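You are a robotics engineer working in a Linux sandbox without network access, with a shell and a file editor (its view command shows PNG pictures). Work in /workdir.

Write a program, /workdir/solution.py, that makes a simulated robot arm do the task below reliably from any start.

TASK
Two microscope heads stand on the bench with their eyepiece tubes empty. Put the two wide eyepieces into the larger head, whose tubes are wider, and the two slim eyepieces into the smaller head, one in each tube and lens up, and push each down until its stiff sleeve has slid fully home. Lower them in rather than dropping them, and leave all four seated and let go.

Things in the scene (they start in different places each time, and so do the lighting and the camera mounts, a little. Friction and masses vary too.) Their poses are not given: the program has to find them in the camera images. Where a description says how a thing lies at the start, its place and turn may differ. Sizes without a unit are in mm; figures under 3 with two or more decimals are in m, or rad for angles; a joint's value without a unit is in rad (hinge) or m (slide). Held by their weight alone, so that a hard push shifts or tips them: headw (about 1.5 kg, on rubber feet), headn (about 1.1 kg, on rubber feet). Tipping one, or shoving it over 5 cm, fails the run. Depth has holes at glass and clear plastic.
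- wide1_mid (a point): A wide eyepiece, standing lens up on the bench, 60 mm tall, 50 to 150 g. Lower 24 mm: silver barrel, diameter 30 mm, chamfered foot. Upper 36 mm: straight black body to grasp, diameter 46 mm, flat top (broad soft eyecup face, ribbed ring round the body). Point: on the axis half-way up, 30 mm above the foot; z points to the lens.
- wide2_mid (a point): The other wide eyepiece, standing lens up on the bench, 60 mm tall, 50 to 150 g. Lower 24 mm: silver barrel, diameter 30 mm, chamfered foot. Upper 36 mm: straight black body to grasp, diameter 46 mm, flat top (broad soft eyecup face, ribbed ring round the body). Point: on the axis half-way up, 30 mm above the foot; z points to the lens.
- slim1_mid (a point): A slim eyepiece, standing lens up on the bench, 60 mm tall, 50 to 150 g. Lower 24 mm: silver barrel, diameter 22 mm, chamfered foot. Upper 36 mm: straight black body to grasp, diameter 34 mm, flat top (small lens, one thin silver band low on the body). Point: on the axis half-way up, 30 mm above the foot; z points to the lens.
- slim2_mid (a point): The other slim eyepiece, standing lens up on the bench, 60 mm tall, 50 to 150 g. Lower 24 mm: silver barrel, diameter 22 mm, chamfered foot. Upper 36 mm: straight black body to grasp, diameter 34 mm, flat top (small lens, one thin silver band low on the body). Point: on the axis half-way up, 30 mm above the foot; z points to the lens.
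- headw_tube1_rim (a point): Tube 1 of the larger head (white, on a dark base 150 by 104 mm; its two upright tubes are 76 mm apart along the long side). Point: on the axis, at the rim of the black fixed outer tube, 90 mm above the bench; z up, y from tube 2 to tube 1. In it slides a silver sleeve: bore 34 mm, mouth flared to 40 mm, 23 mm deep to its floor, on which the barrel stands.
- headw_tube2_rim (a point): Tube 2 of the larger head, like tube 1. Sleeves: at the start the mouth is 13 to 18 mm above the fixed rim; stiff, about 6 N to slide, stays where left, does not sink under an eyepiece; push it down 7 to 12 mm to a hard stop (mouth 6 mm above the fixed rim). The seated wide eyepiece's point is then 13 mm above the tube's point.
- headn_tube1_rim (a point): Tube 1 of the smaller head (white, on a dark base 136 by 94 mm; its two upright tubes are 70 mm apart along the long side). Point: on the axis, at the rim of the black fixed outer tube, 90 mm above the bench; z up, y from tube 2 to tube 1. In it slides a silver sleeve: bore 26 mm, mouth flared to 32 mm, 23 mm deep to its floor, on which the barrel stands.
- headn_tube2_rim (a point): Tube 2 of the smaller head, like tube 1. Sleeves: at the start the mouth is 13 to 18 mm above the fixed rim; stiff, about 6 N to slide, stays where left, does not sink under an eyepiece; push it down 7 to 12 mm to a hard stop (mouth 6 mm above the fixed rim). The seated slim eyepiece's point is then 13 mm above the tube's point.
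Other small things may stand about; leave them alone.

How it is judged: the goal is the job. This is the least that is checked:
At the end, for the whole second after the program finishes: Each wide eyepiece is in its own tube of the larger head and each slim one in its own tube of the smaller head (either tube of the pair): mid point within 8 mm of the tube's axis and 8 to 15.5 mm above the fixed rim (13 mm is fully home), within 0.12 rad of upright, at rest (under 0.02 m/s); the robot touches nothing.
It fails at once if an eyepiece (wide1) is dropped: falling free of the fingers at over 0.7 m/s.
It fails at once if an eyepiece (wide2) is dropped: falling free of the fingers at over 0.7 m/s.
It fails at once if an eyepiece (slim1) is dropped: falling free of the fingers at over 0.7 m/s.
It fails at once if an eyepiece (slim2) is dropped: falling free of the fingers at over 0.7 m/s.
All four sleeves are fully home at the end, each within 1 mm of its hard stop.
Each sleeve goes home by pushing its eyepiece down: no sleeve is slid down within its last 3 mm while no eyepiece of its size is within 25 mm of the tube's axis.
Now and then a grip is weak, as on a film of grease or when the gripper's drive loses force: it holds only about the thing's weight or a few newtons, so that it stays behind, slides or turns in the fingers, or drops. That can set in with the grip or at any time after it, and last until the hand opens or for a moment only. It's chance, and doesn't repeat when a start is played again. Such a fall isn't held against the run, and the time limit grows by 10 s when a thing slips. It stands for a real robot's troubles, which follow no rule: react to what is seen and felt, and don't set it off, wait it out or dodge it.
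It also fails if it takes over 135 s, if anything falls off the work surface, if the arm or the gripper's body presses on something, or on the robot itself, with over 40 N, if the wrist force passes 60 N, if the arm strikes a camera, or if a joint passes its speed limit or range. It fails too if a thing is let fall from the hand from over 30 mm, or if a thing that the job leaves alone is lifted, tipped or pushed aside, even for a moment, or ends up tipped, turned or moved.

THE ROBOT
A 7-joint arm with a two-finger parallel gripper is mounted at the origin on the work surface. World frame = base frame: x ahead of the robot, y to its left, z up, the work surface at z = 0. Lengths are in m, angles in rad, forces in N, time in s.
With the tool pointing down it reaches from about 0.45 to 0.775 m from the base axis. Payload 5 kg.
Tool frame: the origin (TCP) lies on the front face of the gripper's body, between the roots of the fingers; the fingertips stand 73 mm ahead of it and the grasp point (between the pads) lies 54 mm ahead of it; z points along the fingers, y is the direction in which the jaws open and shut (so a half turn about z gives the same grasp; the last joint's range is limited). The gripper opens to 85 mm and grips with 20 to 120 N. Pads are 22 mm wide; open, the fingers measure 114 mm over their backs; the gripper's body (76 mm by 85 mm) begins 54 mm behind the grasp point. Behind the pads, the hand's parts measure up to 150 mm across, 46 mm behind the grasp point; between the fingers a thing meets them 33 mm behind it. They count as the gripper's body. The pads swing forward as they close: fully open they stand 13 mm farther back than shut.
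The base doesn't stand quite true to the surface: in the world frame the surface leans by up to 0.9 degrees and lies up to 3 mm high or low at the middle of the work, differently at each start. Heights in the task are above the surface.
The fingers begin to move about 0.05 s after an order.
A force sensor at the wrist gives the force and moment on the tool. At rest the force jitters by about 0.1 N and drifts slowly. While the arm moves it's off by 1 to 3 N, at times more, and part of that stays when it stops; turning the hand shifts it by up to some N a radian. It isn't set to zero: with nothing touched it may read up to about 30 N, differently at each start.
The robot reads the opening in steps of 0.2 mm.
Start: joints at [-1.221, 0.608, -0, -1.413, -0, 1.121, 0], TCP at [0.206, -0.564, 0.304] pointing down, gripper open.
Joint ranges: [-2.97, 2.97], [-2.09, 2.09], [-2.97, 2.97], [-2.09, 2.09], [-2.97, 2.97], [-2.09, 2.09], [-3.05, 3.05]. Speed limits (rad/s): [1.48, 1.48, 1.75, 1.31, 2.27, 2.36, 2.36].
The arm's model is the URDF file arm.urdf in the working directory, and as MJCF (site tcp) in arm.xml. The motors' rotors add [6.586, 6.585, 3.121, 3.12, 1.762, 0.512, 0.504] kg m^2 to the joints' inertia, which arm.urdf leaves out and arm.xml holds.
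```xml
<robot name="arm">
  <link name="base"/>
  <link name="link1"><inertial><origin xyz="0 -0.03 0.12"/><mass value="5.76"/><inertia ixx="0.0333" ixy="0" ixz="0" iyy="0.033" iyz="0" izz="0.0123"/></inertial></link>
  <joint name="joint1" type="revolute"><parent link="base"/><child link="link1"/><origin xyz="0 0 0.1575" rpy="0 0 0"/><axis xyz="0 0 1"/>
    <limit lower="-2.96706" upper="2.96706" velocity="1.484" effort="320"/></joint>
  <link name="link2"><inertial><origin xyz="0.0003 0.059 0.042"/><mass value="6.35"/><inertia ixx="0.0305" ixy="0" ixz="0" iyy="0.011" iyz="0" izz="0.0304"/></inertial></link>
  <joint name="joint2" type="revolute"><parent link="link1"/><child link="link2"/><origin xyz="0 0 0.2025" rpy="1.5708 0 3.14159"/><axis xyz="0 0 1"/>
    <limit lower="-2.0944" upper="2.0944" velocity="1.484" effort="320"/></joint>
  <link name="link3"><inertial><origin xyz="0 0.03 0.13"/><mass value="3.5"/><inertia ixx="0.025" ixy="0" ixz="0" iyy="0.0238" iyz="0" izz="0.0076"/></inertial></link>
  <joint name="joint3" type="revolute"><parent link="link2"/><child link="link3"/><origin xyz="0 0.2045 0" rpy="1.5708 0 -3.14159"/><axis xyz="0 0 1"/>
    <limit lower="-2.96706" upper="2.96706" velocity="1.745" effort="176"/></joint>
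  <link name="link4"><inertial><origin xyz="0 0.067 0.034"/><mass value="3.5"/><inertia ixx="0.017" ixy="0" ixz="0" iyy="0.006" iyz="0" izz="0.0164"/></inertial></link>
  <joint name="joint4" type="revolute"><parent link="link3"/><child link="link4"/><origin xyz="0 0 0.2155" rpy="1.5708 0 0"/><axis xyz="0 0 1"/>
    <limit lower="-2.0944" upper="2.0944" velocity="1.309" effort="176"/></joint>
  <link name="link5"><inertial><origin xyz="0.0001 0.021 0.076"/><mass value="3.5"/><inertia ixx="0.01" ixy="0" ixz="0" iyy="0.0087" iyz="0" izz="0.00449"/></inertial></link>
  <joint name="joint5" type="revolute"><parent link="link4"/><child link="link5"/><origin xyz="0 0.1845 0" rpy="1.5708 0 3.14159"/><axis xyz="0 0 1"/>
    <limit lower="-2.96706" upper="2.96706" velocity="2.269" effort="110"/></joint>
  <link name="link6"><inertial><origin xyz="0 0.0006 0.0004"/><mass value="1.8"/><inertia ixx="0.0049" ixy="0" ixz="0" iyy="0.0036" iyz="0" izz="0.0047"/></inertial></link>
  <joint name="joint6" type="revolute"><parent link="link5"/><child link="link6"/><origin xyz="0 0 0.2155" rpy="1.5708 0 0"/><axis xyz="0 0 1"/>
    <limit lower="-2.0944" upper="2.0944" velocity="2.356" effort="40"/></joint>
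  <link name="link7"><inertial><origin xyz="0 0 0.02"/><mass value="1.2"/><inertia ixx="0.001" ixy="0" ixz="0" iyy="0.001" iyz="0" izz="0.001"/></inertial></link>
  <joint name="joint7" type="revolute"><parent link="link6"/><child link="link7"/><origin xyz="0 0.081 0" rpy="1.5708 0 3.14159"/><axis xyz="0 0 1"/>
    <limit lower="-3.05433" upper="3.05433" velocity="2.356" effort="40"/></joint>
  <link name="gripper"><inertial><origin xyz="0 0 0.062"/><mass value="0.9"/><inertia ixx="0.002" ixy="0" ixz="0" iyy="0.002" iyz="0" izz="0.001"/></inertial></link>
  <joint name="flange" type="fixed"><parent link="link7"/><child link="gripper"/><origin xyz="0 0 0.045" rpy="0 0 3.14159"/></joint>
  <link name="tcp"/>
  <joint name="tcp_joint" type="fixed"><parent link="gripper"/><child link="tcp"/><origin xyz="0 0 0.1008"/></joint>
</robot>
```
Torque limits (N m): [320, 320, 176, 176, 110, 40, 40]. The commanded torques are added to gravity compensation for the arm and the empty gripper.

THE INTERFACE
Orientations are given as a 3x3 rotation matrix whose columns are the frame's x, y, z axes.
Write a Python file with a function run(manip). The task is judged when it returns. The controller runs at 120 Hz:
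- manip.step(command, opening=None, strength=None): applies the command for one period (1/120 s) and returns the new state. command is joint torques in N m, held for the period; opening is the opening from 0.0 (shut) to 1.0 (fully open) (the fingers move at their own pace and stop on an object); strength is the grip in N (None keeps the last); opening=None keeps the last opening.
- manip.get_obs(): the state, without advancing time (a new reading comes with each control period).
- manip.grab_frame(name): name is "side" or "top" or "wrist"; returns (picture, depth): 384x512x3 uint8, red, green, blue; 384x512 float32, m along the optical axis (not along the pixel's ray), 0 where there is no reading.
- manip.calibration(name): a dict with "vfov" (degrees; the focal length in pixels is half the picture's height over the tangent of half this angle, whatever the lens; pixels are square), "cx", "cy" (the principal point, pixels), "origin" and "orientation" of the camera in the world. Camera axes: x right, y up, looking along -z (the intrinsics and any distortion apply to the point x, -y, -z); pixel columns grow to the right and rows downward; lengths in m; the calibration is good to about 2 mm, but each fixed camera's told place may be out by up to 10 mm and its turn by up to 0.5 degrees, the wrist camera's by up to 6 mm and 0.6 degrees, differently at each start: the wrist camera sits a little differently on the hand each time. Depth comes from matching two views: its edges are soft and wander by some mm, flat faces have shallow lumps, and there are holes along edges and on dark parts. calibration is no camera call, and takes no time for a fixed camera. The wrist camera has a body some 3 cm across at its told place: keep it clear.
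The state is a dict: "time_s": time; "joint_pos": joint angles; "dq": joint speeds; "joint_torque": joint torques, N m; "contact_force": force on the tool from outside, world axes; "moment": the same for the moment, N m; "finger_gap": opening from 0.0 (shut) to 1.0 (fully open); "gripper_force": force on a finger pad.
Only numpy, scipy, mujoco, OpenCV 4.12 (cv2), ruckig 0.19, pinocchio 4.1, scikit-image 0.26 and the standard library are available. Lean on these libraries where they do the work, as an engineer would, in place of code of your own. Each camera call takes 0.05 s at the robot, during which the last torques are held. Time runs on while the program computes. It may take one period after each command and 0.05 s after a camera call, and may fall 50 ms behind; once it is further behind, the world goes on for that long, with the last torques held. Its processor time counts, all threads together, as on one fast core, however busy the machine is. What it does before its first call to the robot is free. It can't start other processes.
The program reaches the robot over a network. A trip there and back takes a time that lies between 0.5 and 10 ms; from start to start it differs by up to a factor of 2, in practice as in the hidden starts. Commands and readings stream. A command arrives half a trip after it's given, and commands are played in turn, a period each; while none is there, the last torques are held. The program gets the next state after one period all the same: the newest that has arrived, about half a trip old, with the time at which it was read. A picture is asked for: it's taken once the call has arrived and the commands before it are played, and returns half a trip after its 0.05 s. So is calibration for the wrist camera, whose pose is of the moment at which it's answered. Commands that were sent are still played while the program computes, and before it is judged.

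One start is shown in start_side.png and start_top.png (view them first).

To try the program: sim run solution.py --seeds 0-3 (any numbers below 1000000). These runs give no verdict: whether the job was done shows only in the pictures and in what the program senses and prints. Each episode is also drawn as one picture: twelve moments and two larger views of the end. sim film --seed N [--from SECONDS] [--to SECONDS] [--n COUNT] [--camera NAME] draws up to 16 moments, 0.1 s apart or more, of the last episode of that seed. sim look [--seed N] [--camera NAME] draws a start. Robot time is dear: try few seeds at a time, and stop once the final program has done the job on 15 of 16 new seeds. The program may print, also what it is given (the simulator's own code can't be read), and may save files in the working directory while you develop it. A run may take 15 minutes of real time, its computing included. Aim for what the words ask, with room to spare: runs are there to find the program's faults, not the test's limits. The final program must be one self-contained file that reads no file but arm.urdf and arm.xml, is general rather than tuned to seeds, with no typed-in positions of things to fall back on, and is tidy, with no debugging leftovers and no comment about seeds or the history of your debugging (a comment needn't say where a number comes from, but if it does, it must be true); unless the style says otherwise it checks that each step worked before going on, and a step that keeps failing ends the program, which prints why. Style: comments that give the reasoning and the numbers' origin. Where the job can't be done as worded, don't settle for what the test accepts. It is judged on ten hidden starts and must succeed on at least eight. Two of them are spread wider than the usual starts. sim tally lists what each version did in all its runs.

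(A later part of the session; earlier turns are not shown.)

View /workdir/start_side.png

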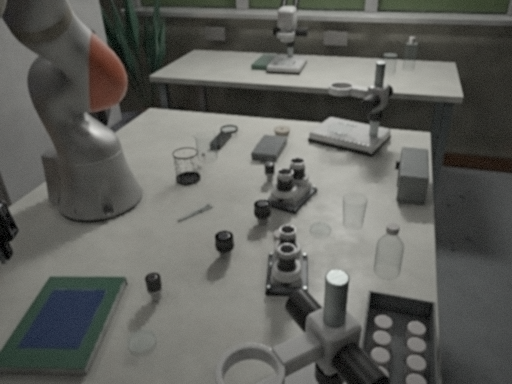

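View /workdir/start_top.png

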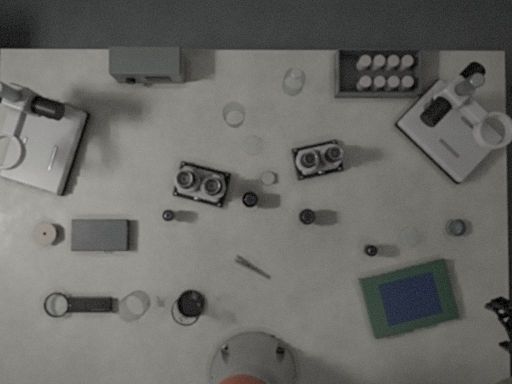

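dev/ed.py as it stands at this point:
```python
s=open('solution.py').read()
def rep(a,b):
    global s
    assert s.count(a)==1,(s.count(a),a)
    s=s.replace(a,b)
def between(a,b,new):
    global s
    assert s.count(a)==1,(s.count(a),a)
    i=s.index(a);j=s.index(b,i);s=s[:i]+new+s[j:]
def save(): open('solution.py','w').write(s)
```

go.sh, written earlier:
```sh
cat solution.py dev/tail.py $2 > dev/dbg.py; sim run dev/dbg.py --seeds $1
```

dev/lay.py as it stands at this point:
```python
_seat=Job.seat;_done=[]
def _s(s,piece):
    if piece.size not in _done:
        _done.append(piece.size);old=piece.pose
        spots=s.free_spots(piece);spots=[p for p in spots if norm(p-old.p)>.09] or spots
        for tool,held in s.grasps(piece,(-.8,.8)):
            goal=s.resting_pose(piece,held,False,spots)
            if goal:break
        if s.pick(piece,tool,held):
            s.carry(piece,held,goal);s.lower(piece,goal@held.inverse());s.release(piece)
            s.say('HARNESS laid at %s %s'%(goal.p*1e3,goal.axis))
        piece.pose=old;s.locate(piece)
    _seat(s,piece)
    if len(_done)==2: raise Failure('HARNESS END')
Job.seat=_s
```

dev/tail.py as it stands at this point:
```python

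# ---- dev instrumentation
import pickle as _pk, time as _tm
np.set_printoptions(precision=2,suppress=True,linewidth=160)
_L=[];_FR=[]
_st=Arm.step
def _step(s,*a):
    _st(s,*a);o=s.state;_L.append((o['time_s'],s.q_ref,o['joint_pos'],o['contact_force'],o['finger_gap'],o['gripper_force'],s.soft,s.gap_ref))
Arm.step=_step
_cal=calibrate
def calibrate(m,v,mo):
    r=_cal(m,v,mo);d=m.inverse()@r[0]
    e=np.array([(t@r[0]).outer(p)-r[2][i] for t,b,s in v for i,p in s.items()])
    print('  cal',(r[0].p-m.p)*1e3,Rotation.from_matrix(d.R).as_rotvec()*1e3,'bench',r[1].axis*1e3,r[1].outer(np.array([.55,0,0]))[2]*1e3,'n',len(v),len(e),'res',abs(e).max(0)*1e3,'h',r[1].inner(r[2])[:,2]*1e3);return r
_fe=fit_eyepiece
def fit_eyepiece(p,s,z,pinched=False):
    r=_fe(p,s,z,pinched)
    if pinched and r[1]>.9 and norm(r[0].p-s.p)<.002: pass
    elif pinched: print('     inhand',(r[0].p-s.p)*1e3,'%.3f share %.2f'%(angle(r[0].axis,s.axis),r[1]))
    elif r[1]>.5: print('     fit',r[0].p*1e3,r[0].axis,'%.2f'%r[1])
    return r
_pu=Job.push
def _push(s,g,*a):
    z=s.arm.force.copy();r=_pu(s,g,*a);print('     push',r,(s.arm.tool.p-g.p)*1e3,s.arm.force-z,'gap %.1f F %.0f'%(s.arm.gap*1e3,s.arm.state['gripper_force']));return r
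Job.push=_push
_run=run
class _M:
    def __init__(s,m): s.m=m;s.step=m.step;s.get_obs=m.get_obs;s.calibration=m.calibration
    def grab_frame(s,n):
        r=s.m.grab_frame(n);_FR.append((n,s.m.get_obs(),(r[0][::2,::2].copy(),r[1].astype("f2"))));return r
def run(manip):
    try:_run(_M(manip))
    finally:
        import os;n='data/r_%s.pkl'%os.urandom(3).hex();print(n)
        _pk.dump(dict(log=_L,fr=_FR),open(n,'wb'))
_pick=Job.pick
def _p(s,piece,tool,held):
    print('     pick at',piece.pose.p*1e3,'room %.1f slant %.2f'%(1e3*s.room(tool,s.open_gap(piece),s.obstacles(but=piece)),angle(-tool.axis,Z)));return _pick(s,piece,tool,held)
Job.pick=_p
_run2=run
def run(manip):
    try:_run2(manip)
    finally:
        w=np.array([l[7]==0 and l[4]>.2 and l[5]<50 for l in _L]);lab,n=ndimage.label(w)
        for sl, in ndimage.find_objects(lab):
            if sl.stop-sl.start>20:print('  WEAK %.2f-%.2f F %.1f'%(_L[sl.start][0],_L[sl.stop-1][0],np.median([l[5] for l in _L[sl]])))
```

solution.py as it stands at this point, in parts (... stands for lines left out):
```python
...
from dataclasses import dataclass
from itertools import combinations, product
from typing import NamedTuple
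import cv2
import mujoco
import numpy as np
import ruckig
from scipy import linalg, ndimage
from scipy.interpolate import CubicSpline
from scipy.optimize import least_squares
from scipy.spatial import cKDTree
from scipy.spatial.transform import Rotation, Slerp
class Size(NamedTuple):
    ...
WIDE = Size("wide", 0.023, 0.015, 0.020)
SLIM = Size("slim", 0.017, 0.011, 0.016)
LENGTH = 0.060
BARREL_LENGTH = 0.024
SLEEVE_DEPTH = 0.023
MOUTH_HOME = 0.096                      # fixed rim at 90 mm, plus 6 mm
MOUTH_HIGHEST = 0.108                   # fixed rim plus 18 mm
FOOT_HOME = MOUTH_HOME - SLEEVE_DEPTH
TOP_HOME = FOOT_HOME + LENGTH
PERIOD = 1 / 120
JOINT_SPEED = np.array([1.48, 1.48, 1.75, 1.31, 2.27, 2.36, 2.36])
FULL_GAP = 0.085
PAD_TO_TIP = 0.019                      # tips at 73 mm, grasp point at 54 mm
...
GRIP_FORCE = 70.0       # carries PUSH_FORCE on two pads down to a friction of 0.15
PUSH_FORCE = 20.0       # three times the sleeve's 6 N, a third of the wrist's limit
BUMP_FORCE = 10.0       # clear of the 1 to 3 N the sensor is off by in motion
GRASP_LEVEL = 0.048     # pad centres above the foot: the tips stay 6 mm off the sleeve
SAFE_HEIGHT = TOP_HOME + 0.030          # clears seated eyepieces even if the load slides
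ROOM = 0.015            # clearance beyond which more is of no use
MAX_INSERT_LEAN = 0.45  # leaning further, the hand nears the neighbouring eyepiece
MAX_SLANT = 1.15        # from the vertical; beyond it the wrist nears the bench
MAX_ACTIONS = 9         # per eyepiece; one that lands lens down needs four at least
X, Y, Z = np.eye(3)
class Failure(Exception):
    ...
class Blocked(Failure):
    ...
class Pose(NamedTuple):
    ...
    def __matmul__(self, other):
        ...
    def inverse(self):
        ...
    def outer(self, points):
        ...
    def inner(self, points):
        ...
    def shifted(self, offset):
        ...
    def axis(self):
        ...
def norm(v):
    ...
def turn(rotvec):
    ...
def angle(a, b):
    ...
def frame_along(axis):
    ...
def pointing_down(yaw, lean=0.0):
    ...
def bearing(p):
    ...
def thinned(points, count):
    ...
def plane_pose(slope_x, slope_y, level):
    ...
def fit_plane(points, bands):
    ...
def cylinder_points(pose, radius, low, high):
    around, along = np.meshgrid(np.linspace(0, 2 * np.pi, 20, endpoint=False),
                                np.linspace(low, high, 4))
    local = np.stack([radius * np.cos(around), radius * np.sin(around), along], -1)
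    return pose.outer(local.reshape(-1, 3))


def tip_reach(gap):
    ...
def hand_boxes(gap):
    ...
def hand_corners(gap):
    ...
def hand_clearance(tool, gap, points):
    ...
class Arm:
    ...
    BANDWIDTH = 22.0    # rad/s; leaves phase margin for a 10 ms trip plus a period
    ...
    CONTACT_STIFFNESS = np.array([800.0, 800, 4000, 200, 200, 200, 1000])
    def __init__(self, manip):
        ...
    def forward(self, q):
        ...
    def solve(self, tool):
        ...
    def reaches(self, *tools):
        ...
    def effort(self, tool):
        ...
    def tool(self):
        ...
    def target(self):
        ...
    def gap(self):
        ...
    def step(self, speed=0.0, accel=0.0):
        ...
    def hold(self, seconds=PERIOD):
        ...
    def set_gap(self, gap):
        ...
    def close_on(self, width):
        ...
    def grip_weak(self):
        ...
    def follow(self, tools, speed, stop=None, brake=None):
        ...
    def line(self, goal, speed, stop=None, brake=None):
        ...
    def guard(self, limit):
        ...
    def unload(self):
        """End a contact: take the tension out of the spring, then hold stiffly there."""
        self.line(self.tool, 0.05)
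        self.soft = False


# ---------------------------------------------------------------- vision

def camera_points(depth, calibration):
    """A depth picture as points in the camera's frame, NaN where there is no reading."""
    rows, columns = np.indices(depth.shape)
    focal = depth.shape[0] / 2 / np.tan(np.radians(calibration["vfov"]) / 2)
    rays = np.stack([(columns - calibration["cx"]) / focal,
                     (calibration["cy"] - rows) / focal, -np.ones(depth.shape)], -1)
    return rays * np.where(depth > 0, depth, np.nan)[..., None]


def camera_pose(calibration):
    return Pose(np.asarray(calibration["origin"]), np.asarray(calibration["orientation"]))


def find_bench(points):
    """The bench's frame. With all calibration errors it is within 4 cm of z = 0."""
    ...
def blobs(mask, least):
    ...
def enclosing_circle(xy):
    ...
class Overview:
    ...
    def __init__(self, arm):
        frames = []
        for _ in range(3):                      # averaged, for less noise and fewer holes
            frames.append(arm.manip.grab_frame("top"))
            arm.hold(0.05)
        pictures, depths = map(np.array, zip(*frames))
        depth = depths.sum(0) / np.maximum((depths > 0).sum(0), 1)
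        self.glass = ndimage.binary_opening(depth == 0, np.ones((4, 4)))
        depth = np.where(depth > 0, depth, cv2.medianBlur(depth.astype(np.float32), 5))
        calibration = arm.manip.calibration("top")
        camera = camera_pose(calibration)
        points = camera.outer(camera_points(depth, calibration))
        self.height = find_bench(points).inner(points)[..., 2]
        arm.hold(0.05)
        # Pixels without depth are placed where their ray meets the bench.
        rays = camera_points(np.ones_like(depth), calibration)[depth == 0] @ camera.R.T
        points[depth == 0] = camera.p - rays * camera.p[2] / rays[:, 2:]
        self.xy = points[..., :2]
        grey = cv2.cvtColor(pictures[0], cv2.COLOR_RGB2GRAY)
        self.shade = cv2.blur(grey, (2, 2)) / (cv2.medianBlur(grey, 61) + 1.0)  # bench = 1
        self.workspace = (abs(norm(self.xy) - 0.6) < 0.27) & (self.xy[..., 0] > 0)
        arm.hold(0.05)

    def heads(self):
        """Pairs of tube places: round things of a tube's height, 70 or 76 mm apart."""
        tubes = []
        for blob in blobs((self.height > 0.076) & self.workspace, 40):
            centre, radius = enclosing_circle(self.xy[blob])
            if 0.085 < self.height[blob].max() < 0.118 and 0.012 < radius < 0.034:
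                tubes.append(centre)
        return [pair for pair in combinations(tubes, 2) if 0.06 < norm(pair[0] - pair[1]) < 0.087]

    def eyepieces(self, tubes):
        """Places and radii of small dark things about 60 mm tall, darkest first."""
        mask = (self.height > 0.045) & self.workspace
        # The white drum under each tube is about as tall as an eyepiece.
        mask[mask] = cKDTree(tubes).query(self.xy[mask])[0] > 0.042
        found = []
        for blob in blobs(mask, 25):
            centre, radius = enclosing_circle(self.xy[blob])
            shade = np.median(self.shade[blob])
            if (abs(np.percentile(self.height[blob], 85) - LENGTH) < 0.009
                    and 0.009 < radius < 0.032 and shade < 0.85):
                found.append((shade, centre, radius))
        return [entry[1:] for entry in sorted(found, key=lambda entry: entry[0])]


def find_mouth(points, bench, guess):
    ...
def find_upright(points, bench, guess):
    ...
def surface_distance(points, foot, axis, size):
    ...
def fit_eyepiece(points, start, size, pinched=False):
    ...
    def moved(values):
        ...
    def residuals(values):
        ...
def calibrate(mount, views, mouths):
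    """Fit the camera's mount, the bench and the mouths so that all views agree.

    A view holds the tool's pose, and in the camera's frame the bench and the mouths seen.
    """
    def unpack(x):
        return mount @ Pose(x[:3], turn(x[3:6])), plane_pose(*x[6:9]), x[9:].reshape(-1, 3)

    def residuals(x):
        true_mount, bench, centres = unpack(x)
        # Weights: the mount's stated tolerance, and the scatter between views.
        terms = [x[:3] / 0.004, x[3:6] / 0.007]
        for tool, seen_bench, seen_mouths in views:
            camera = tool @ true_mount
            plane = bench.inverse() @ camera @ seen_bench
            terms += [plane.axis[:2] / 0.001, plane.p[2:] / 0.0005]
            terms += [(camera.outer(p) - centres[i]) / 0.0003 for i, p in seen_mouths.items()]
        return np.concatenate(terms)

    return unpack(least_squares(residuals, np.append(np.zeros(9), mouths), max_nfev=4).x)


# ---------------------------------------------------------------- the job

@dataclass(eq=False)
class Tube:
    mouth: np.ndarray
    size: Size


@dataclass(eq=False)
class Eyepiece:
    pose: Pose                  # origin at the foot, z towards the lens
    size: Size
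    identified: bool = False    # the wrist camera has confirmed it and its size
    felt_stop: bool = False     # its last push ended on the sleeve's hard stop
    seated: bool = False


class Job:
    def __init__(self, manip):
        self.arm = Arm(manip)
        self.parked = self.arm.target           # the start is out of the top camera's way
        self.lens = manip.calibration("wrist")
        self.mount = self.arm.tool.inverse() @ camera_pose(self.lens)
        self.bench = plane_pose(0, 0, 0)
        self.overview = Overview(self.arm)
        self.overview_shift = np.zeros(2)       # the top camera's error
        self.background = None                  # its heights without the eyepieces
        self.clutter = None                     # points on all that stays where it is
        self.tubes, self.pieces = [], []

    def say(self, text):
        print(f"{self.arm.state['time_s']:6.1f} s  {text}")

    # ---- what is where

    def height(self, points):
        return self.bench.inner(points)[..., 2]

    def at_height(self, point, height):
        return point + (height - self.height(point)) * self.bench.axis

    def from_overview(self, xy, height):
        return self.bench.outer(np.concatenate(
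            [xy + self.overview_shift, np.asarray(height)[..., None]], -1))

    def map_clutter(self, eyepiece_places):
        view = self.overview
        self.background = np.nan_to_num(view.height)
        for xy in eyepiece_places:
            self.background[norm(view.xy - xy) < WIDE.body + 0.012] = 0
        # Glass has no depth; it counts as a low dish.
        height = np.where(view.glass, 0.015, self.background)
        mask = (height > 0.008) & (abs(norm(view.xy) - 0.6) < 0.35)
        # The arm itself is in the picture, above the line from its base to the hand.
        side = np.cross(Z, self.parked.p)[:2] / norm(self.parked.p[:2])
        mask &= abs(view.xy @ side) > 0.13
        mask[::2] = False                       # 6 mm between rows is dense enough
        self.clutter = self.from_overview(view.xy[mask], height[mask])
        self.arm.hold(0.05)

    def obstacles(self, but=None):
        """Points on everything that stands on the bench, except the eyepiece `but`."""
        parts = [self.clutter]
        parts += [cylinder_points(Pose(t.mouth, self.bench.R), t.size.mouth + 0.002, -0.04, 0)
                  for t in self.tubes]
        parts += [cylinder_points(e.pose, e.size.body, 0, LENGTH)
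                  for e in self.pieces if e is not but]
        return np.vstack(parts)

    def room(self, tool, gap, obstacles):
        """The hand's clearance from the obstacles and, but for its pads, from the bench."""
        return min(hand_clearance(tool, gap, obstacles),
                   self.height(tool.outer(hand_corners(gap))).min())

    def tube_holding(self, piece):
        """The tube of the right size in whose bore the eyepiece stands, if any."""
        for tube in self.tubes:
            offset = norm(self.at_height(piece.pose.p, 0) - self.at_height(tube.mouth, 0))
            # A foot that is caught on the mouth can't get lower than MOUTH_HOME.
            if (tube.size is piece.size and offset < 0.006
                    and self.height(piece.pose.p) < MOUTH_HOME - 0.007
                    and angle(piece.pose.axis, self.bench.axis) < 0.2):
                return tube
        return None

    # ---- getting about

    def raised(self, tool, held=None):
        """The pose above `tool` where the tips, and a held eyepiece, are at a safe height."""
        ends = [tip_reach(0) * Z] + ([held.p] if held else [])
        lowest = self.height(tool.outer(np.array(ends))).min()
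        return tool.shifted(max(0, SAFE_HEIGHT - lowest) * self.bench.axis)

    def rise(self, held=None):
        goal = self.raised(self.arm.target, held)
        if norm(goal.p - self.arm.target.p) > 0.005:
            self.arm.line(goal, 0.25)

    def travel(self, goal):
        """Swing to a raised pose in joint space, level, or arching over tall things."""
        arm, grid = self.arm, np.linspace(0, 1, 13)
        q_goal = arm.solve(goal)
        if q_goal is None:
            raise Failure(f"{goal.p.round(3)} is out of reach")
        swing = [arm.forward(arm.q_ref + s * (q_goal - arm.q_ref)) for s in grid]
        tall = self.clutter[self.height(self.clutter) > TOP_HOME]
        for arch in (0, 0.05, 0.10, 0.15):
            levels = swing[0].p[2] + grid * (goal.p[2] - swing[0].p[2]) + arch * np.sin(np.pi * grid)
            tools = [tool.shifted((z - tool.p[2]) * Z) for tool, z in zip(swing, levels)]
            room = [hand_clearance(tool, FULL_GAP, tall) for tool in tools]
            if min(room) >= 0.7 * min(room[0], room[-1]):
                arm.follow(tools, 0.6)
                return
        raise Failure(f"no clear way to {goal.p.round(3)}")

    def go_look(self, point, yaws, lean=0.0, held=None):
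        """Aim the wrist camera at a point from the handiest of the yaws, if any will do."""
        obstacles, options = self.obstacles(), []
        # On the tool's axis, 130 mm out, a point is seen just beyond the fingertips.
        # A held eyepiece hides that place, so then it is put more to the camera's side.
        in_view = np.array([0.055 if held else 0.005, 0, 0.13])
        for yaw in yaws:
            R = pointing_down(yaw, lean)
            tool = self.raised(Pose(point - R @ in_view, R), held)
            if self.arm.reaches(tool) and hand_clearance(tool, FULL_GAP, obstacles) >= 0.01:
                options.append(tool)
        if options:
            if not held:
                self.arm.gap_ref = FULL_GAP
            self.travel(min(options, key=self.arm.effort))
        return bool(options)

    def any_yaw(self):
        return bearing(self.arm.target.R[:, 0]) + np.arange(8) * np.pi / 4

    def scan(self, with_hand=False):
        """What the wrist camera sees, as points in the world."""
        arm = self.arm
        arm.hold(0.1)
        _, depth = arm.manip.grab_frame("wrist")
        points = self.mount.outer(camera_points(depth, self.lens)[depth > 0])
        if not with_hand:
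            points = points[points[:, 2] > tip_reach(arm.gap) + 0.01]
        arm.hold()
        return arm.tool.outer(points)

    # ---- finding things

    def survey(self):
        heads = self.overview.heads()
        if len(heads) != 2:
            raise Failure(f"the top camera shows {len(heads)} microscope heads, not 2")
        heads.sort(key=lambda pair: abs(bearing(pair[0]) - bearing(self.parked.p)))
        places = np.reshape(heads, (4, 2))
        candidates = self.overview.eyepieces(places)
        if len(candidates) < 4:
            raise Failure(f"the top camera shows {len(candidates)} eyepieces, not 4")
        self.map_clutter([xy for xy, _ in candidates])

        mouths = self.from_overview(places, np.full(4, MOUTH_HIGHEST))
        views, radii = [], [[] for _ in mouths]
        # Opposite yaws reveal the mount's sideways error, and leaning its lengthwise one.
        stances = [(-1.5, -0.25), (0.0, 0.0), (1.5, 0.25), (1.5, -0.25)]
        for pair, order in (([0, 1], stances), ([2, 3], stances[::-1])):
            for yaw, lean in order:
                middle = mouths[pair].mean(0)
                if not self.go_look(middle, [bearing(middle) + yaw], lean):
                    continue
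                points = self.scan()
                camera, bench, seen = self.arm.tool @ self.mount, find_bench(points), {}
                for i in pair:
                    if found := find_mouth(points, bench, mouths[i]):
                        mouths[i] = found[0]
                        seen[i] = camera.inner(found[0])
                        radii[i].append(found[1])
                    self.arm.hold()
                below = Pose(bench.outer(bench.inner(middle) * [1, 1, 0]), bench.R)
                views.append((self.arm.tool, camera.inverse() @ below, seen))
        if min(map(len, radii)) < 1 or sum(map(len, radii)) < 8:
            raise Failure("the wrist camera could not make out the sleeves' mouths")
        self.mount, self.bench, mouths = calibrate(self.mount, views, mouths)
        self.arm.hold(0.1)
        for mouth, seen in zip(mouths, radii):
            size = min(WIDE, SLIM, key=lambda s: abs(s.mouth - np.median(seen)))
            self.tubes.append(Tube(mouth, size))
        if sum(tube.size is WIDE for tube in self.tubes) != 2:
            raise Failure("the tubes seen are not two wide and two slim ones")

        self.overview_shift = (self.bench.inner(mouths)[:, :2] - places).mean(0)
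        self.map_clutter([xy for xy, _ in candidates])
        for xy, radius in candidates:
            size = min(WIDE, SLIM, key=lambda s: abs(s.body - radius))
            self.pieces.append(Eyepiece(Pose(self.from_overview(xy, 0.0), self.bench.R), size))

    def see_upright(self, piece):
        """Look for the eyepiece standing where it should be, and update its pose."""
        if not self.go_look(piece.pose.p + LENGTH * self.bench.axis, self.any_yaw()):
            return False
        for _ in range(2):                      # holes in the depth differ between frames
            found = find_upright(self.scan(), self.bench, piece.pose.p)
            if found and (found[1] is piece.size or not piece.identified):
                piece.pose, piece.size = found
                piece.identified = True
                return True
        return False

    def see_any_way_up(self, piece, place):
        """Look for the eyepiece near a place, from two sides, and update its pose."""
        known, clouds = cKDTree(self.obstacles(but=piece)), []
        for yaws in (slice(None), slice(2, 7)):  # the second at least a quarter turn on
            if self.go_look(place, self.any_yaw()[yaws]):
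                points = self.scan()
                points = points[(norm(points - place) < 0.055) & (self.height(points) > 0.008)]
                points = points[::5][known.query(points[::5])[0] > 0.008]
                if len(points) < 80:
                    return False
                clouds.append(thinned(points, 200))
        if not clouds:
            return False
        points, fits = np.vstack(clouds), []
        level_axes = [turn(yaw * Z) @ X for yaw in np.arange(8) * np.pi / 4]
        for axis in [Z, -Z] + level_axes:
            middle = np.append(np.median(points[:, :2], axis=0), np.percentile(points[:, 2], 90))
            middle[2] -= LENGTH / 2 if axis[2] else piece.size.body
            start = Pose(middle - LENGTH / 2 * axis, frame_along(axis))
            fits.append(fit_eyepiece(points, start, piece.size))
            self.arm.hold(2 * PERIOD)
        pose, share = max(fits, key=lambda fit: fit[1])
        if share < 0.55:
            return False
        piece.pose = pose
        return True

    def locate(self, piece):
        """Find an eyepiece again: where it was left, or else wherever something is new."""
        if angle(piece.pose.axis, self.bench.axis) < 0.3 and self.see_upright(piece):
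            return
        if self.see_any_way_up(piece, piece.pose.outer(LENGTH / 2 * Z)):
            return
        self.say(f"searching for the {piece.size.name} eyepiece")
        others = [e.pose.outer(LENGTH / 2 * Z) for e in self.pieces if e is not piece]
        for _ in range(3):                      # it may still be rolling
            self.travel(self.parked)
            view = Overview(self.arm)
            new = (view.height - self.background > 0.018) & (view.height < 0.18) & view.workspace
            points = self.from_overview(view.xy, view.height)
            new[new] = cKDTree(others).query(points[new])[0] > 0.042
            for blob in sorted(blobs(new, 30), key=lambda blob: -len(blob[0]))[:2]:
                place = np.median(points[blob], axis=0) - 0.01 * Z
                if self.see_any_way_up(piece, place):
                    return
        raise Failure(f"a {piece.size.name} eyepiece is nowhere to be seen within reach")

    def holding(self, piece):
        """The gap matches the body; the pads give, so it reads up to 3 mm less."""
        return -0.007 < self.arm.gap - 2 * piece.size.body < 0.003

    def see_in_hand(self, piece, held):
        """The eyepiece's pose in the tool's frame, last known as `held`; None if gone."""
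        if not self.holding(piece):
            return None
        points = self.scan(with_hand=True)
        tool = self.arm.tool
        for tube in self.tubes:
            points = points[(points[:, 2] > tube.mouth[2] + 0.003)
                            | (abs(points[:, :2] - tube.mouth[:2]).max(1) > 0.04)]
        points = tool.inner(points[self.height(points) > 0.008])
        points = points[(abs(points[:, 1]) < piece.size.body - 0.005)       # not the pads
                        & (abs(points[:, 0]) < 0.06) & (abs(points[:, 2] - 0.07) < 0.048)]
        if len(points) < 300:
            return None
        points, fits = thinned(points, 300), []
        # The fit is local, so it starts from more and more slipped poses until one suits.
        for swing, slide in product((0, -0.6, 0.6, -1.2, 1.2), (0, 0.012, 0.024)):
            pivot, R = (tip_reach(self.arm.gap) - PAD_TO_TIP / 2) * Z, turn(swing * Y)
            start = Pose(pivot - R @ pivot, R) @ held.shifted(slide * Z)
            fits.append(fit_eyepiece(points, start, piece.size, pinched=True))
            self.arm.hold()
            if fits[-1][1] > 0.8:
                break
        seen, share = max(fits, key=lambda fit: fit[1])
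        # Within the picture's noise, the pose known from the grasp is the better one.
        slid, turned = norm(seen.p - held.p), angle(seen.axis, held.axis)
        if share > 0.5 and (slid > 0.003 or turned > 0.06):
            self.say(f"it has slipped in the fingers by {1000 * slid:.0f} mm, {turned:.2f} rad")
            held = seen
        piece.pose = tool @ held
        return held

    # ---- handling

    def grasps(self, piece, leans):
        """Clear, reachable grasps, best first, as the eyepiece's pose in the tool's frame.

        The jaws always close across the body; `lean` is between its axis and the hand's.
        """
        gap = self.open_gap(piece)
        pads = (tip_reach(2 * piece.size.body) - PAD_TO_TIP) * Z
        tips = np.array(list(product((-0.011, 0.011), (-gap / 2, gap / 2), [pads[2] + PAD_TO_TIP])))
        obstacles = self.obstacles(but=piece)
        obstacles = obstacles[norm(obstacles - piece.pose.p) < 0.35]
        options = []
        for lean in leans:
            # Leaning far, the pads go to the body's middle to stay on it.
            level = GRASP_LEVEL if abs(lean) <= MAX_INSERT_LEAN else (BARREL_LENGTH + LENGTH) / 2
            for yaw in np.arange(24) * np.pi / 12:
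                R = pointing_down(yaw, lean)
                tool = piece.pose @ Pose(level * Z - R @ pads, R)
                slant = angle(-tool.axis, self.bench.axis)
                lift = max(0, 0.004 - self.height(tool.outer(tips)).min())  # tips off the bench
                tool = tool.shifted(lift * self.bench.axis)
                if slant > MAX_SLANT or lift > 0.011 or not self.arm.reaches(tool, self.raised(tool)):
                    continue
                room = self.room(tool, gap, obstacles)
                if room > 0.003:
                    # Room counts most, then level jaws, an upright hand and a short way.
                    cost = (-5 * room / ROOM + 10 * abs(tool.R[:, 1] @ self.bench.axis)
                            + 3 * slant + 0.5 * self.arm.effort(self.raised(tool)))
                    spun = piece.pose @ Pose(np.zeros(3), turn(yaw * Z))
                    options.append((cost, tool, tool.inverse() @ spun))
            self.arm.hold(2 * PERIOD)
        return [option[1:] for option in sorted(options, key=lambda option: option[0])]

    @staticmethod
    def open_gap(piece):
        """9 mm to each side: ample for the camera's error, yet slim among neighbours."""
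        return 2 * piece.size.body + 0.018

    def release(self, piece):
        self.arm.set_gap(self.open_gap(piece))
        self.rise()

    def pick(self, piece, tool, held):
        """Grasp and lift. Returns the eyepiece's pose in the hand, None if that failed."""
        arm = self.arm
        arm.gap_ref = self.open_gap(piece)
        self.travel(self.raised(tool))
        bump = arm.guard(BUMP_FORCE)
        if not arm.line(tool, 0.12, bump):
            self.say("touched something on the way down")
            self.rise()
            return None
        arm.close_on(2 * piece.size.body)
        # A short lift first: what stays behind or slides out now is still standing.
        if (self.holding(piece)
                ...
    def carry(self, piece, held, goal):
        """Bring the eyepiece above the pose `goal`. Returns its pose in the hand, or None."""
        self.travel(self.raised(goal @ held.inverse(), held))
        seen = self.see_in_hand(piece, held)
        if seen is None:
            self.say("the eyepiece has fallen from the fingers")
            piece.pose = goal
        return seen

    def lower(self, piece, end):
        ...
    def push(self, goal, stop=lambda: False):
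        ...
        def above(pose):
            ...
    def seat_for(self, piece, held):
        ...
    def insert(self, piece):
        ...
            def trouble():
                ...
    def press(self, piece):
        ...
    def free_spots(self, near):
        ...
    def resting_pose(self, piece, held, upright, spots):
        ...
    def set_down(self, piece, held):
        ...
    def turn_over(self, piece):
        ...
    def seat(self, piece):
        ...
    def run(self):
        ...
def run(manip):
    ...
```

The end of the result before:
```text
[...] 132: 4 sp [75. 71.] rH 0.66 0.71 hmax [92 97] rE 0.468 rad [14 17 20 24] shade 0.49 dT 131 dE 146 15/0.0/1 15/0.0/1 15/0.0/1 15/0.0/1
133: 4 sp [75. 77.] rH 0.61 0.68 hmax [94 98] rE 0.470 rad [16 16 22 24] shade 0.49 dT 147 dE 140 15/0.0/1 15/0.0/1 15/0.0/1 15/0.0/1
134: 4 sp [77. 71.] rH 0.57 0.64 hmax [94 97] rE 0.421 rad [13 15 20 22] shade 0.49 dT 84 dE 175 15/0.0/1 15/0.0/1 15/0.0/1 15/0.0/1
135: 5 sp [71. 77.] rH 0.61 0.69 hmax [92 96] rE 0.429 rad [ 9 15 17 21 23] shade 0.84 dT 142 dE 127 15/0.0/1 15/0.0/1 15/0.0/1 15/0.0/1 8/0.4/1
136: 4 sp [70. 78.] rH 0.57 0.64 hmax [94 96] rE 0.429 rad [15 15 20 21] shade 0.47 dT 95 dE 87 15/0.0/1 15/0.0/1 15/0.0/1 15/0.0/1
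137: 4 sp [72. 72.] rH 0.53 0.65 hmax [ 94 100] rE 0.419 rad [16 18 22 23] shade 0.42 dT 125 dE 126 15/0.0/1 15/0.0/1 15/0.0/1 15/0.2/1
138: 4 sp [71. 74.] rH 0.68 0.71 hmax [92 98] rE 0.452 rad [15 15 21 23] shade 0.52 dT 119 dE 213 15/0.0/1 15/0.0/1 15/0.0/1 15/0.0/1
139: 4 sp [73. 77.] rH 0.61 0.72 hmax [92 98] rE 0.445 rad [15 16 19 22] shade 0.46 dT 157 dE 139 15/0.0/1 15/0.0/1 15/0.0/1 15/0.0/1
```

```bash
cd /workdir; cat > dev/e2.py <<'E'
from ed import *
rep('''        return [pair for pair in combinations(tubes, 2) if 0.06 < norm(pair[0] - pair[1]) < 0.087]''',
'''        return [(a, b) for a, b in combinations(tubes, 2) if abs(norm(a - b) - 0.073) < 0.018]''')
rep('''        found = []
        for blob in blobs(mask, 25):
''','''        parts, found = [], []
        for blob in blobs(mask, 25):
            offsets = self.xy[blob] - self.xy[blob].mean(0)
            if 0.035 < norm(offsets).max() < 0.07:      # two neighbours blurred into one
                side = offsets @ offsets[norm(offsets).argmax()] > 0
                parts += [(blob[0][half], blob[1][half]) for half in (side, ~side)]
            else:
                parts.append(blob)
        for blob in parts:
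''')
between("def camera_points","def camera_pose",'''def focal_length(depth, calibration):
    return depth.shape[0] / 2 / np.tan(np.radians(calibration["vfov"]) / 2)


def camera_points(depth, calibration):
    """A depth picture as points in the camera's frame, NaN where there is no reading."""
    rows, columns = np.indices(depth.shape)
    focal = focal_length(depth, calibration)
    rays = np.stack([(columns - calibration["cx"]) / focal,
                     (calibration["cy"] - rows) / focal, -np.ones(depth.shape)], -1)
    return rays * np.where(depth > 0, depth, np.nan)[..., None]


def glass_mask(depth):
    """Holes in the depth that are broader than those along edges."""
    return ndimage.binary_opening(depth == 0, np.ones((4, 4)))


''')
rep("self.glass = ndimage.binary_opening(depth == 0, np.ones((4, 4)))","glass = glass_mask(depth)")
between("        self.height = find_bench(points).inner","        grey =",'''        bench = find_bench(points)
        self.xy, self.height = points[..., :2], bench.inner(points)[..., 2]
        arm.hold(0.05)
        rays = camera_points(np.ones_like(depth), calibration)[glass][::2] @ camera.R.T
        self.glass_xy, self.glass_height = self.find_glass(arm, bench, camera.p, rays)
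''')
rep('''    def heads(self):''','''    @staticmethod
    def find_glass(arm, bench, origin, rays):
        """Glass is where the top camera's depthless rays cross the side camera's."""
        _, depth = arm.manip.grab_frame("side")
        side = arm.manip.calibration("side")
        heights = np.repeat(np.arange(0.015, 0.16, 0.015)[:, None], len(rays), 1)
        ranges = (heights - bench.inner(origin)[2]) / (rays @ bench.axis)
        points = origin + ranges[..., None] * rays
        local = camera_pose(side).inner(points)
        scale = focal_length(depth, side) / -local[..., 2]
        pixels = [side["cy"] - scale * local[..., 1], side["cx"] + scale * local[..., 0]]
        crossed = ndimage.map_coordinates(glass_mask(depth), pixels, order=0)
        crossed[0] = True                       # hidden from the side, it is a dish at least
        arm.hold()
        return points[crossed][:, :2], heights[crossed]

    def heads(self):''')
between("        # Glass has no depth; it counts","        self.arm.hold(0.05)",'''        mask = (self.background > 0.008) & (abs(norm(view.xy) - 0.6) < 0.35)
        # The arm itself is in the picture, above the line from its base to the hand.
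        side = np.cross(Z, self.parked.p)[:2] / norm(self.parked.p[:2])
        mask &= abs(view.xy @ side) > 0.13
        mask[::2] = False                       # 6 mm between rows is dense enough
        self.clutter = np.vstack([self.from_overview(view.xy[mask], self.background[mask]),
                                  self.from_overview(view.glass_xy, view.glass_height)])
''')
rep("np.linspace(low, high, 4))","np.linspace(low, high, 7))")
between("    def raised(self","        arm, grid",'''    def lowest(self, tool, held):
        """Height of the lowest point of the hand and of the eyepiece it may hold."""
        ends = [hand_corners(FULL_GAP), tip_reach(0) * Z] + ([held.p] if held else [])
        return self.height(tool.outer(np.vstack(ends))).min()

    def raised(self, tool, held=None):
        """The pose above `tool` where the hand and its load are at a safe height."""
        return tool.shifted(max(0, SAFE_HEIGHT - self.lowest(tool, held)) * self.bench.axis)

    def rise(self, held=None):
        goal = self.raised(self.arm.target, held)
        if norm(goal.p - self.arm.target.p) > 0.005:
            self.arm.line(goal, 0.25)

    def travel(self, goal, held=None):
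        """Swing to a raised pose in joint space, level, or arching over tall things."""
''')
between("        for arch in (0,","            room = [",'''        lows = np.array([self.lowest(tool, held) for tool in swing])
        for arch in (0, 0.05, 0.10, 0.15):
            lifts = np.linspace(lows[0], lows[-1], len(grid)) + arch * np.sin(np.pi * grid) - lows
            tools = [tool.shifted(lift * Z) for tool, lift in zip(swing, lifts)]
''')
rep("            if min(room) >= 0.7 * min(room[0], room[-1]):\n","""            if (min(room) >= 0.7 * min(room[0], room[-1])
                    and all(arm.solve(tool) is not None for tool in tools[1:])):
""")
rep("self.travel(self.raised(goal @ held.inverse(), held))","self.travel(self.raised(goal @ held.inverse(), held), held)")
between("                points = self.scan()\n                points = points[(norm(points - place)","        if not clouds",'''                points = self.scan()[::5]
                points = points[(norm(points - place) < 0.11) & (self.height(points) > 0.008)]
                points = points[known.query(points, distance_upper_bound=0.01)[0] > 0.008]
                for _ in range(4):              # mean shift, to take in all of it
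                    cloud = points[norm(points - place) < 0.05]
                    if len(cloud) < 80:
                        return False
                    place = cloud.mean(0)
                clouds.append(thinned(cloud, 200))
''')
rep("        if share < 0.55:\n","        if share < 0.65:                        # a true fit scores about 0.9, end for end 0.55\n")
save()
E
python dev/e2.py
cat > dev/flip.py <<'E'
_seat=Job.seat
def _s(s,piece):
    while abs(piece.pose.axis[2])>.5:
        spots=s.free_spots(piece)
        for tool,held in s.grasps(piece,(-.8,.8)):
            goal=s.resting_pose(piece,held,False,spots)
            if goal:break
        if s.pick(piece,tool,held):
            s.carry(piece,held,goal);s.lower(piece,goal@held.inverse());s.release(piece);piece.pose=goal.shifted(.04*X)
        s.locate(piece)
    while piece.pose.axis[2]>-.5:
        ob=s.obstacles(piece)
        tool,held,goal=next((t,h,g) for t,h in s.grasps(piece,(-2.3,2.3)) for sp in s.free_spots(piece)[::-1] for y in range(12) for g in [Pose(sp+.06*Z,s.bench.R@pointing_down(y*.52))] for e in [g@h.inverse()] if s.arm.reaches(e,s.raised(e,h)) and s.room(e,s.open_gap(piece),ob)>.01)
        if s.pick(piece,tool,held):
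            s.carry(piece,held,goal);s.lower(piece,goal@held.inverse());s.release(piece)
            s.say('HARNESS lens down at %s'%(goal.p*1e3))
            piece.pose=Pose(s.at_height([t for t in s.tubes if t.size is piece.size][0].mouth,FOOT_HOME),s.bench.R)
        s.locate(piece)
    _seat(s,piece)
    raise Failure('HARNESS END')
Job.seat=_s
E
sed -i 's/elif r\[1\]>.5: print/elif r[1]>.6: print/' dev/tail.py;  sh dev/go.sh 6-7 dev/flip.py | uniq
```

```text
seed 6: stopped at 155.01 s: out of time (155.01 s, 0.05 s of it while the program computed)
  peaks (forces smoothed over 0.04 s; joint_speed as a share of its limit): {'wrist_N': 14.25, 'joint_speed': 0.7}
  printed:
      cal [-1.12 -3.    4.62] [ 2.16 -2.16 -4.31] bench [ 11.02  -2.47 999.94] 1.1068249951601992 n 8 16 res [0.29 0.27 0.5 ] h [107.01 105.34 107.12 103.31]
         pick at [481.6   26.6    2.04] room 15.0 slant 0.79
      16.4 s  the grip is not holding; putting the eyepiece back to grasp it anew
         pick at [482.58  26.93   1.97] room 15.0 slant 0.79
         fit [449.27 167.14  19.17] [-0.01 -1.   -0.  ] 0.91
         fit [449.22 167.09  19.19] [-0.01 -1.   -0.  ] 0.91
         fit [449.27 167.14  19.17] [-0.01 -1.   -0.  ] 0.91
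         pick at [449.27 167.14  19.17] room 15.0 slant 0.73
      44.2 s  HARNESS lens down at [ 382.44 -322.11   62.16]
      46.4 s  searching for the slim eyepiece
         fit [ 382.47 -322.98   61.76] [-0.01  0.01 -1.  ] 0.88
      51.9 s  turning a fallen slim eyepiece
      52.4 s  no clear way to stand up a fallen slim eyepiece
         pick at [552.38 341.56   2.49] room 14.5 slant 0.79
         fit [439.39 269.06  24.96] [-0.01 -1.    0.01] 0.94
         fit [439.24 268.89  25.17] [-0.   -1.    0.01] 0.93
         pick at [439.39 269.06  24.96] room 15.0 slant 0.74
      72.8 s  the grip is not holding; putting the eyepiece back to grasp it anew
         fit [438.79 269.21  25.51] [ 0. -1. -0.] 0.91
         pick at [438.79 269.21  25.51] room 15.0 slant 0.73
      88.3 s  HARNESS lens down at [374.2  284.43  63.75]
      90.4 s  searching for the wide eyepiece
         fit [375.88 283.    63.47] [-0.02  0.   -1.  ] 0.90
      97.5 s  turning a fallen wide eyepiece
      98.0 s  no clear way to stand up a fallen wide eyepiece
         pick at [528.14 -71.02   1.66] room 15.0 slant 0.80
         fit [ 454.69 -145.69   24.14] [0.01 1.   0.01] 0.92
         pick at [ 454.69 -145.69   24.14] room 3.9 slant 0.77
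         inhand [-0.32  0.    0.99] 0.006 share 0.86
         inhand [-0.25  0.    1.24] 0.008 share 0.83
     123.6 s  HARNESS lens down at [ 531.27 -256.63   60.68]
     126.2 s  searching for the wide eyepiece
         fit [ 531.86 -259.65   60.25] [-0.    0.01 -1.  ] 0.89
     132.3 s  turning a fallen wide eyepiece
         pick at [ 531.86 -259.65   60.25] room 15.0 slant 0.65
         inhand [-2.23 -0.    1.38] 0.006 share 1.00
         inhand [-2.29 -0.    1.44] 0.010 share 0.97
         fit [ 554.92 -308.54   22.56] [-0. -1.  0.] 0.93
     147.3 s  turning a fallen wide eyepiece
         pick at [ 554.92 -308.54   22.56] room 15.0 slant 0.00
    data/r_247277.pkl
      WEAK 16.38-17.05 F 15.6
      WEAK 72.63-73.14 F 12.3
seed 7: stopped at 117.22 s: the program stopped with an error, or used up its computing time (117.22 s, 0.1 s of it while the program computed)
  peaks (forces smoothed over 0.04 s; joint_speed as a share of its limit): {'wrist_N': 19.29, 'joint_speed': 0.7}
  printed:
    Traceback (most recent call last):
      File "/workdir/dev/dbg.py", line 1240, in run
        try:_run2(manip)
            ~~~~~^^^^^^^
      File "/workdir/dev/dbg.py", line 1230, in run
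        try:_run(_M(manip))
            ~~~~^^^^^^^^^^^
      File "/workdir/dev/dbg.py", line 1195, in run
        job.run()
        ~~~~~~~^^
      File "/workdir/dev/dbg.py", line 1182, in run
        self.seat(piece)
        ~~~~~~~~~^^^^^^^
      File "/workdir/dev/dbg.py", line 1257, in _s
        tool,held,goal=next((t,h,g) for t,h in s.grasps(piece,(-2.3,2.3)) for sp in s.free_spots(piece)[::-1] for y in range(12) for g in [Pose(sp+.06*Z,s.bench.R@pointing_down(y*.52))] for e in [g@h.inverse()] if s.arm.reaches(e,s.raised(e,h)) and s.room(e,s.open_gap(piece),ob)>.01)
                       ~~~~^^^^^^^^^^^^^^^^^^^^^^^^^^^^^^^^^^^^^^^^^^^^^^^^^^^^^^^^^^^^^^^^^^^^^^^^^^^^^^^^^^^^^^^^^^^^^^^^^^^^^^^^^^^^^^^^^^^^^^^^^^^^^^^^^^^^^^^^^^^^^^^^^^^^^^^^^^^^^^^^^^^^^^^^^^^^^^^^^^^^^^^^^^^^^^^^^^^^^^^^^^^^^^^^^^^^^^^^^^^^^^^^^^^^^^^^^^^^^^^^^^^^^^^^^^^^^^^^^
    StopIteration
      cal [-1.55  1.42  1.53] [ 5.18  4.   -6.97] bench [ -6.55 -12.15 999.9 ] 0.9371847102074721 n 8 16 res [0.28 0.17 0.6 ] h [105.24 102.95 105.25 104.52]
         pick at [562.94  21.8    1.95] room 15.0 slant 0.79
         fit [396.76 219.1   25.17] [ 0.86 -0.51  0.  ] 0.90
         pick at [396.76 219.1   25.17] room 14.4 slant 0.77
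         inhand [-0.72  0.    1.22] 0.001 share 0.85
         inhand [-1.25  0.    0.75] 0.008 share 0.82
      36.4 s  HARNESS lens down at [374.14 284.4   63.24]
      38.9 s  searching for the wide eyepiece
         fit [373.16 282.41  62.94] [-0.    0.01 -1.  ] 0.87
      45.4 s  turning a fallen wide eyepiece
      46.1 s  no clear way to stand up a fallen wide eyepiece
         pick at [ 429.18 -251.99   -2.65] room 15.0 slant 0.81
      51.2 s  the grip is not holding; putting the eyepiece back to grasp it anew
         pick at [ 428.92 -251.47   -2.67] room 15.0 slant 0.81
         inhand [-0.49 -0.    0.31] 0.020 share 0.88
         fit [ 556.79 -324.51   13.59] [-1.    0.   -0.01] 0.94
         fit [ 556.77 -324.47   13.61] [-1.   -0.   -0.01] 0.93
         fit [ 556.77 -324.48   13.61] [-1.   -0.   -0.01] 0.93
         fit [ 556.77 -324.47   13.61] [-1.   -0.   -0.01] 0.93
         pick at [ 556.79 -324.51   13.59] room 15.0 slant 0.72
      80.0 s  HARNESS lens down at [ 484.46 -123.69   59.01]
      82.2 s  searching for the slim eyepiece
         fit [ 483.06 -123.02   58.61] [ 0.03  0.02 -1.  ] 0.88
      88.3 s  turning a fallen slim eyepiece
         pick at [ 483.06 -123.02   58.61] room 15.0 slant 0.61
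         fit [ 476.55 -115.64   15.23] [ 0.02 -1.   -0.01] 0.93
     102.4 s  turning a fallen slim eyepiece
     102.5 s  no clear way to stand up a fallen slim eyepiece
         pick at [ 403.31 -193.84   -2.31] room 15.0 slant 0.81
         fit [ 543.45 -347.79   13.43] [-0.5   0.86  0.  ] 0.90
    data/r_a8647a.pkl
      WEAK 50.98-51.78 F 6.5
seed 6 drawn, picture: /workdir/pics/film_55_6.png
seed 7 drawn, picture: /workdir/pics/film_55_7.png
2 run
```

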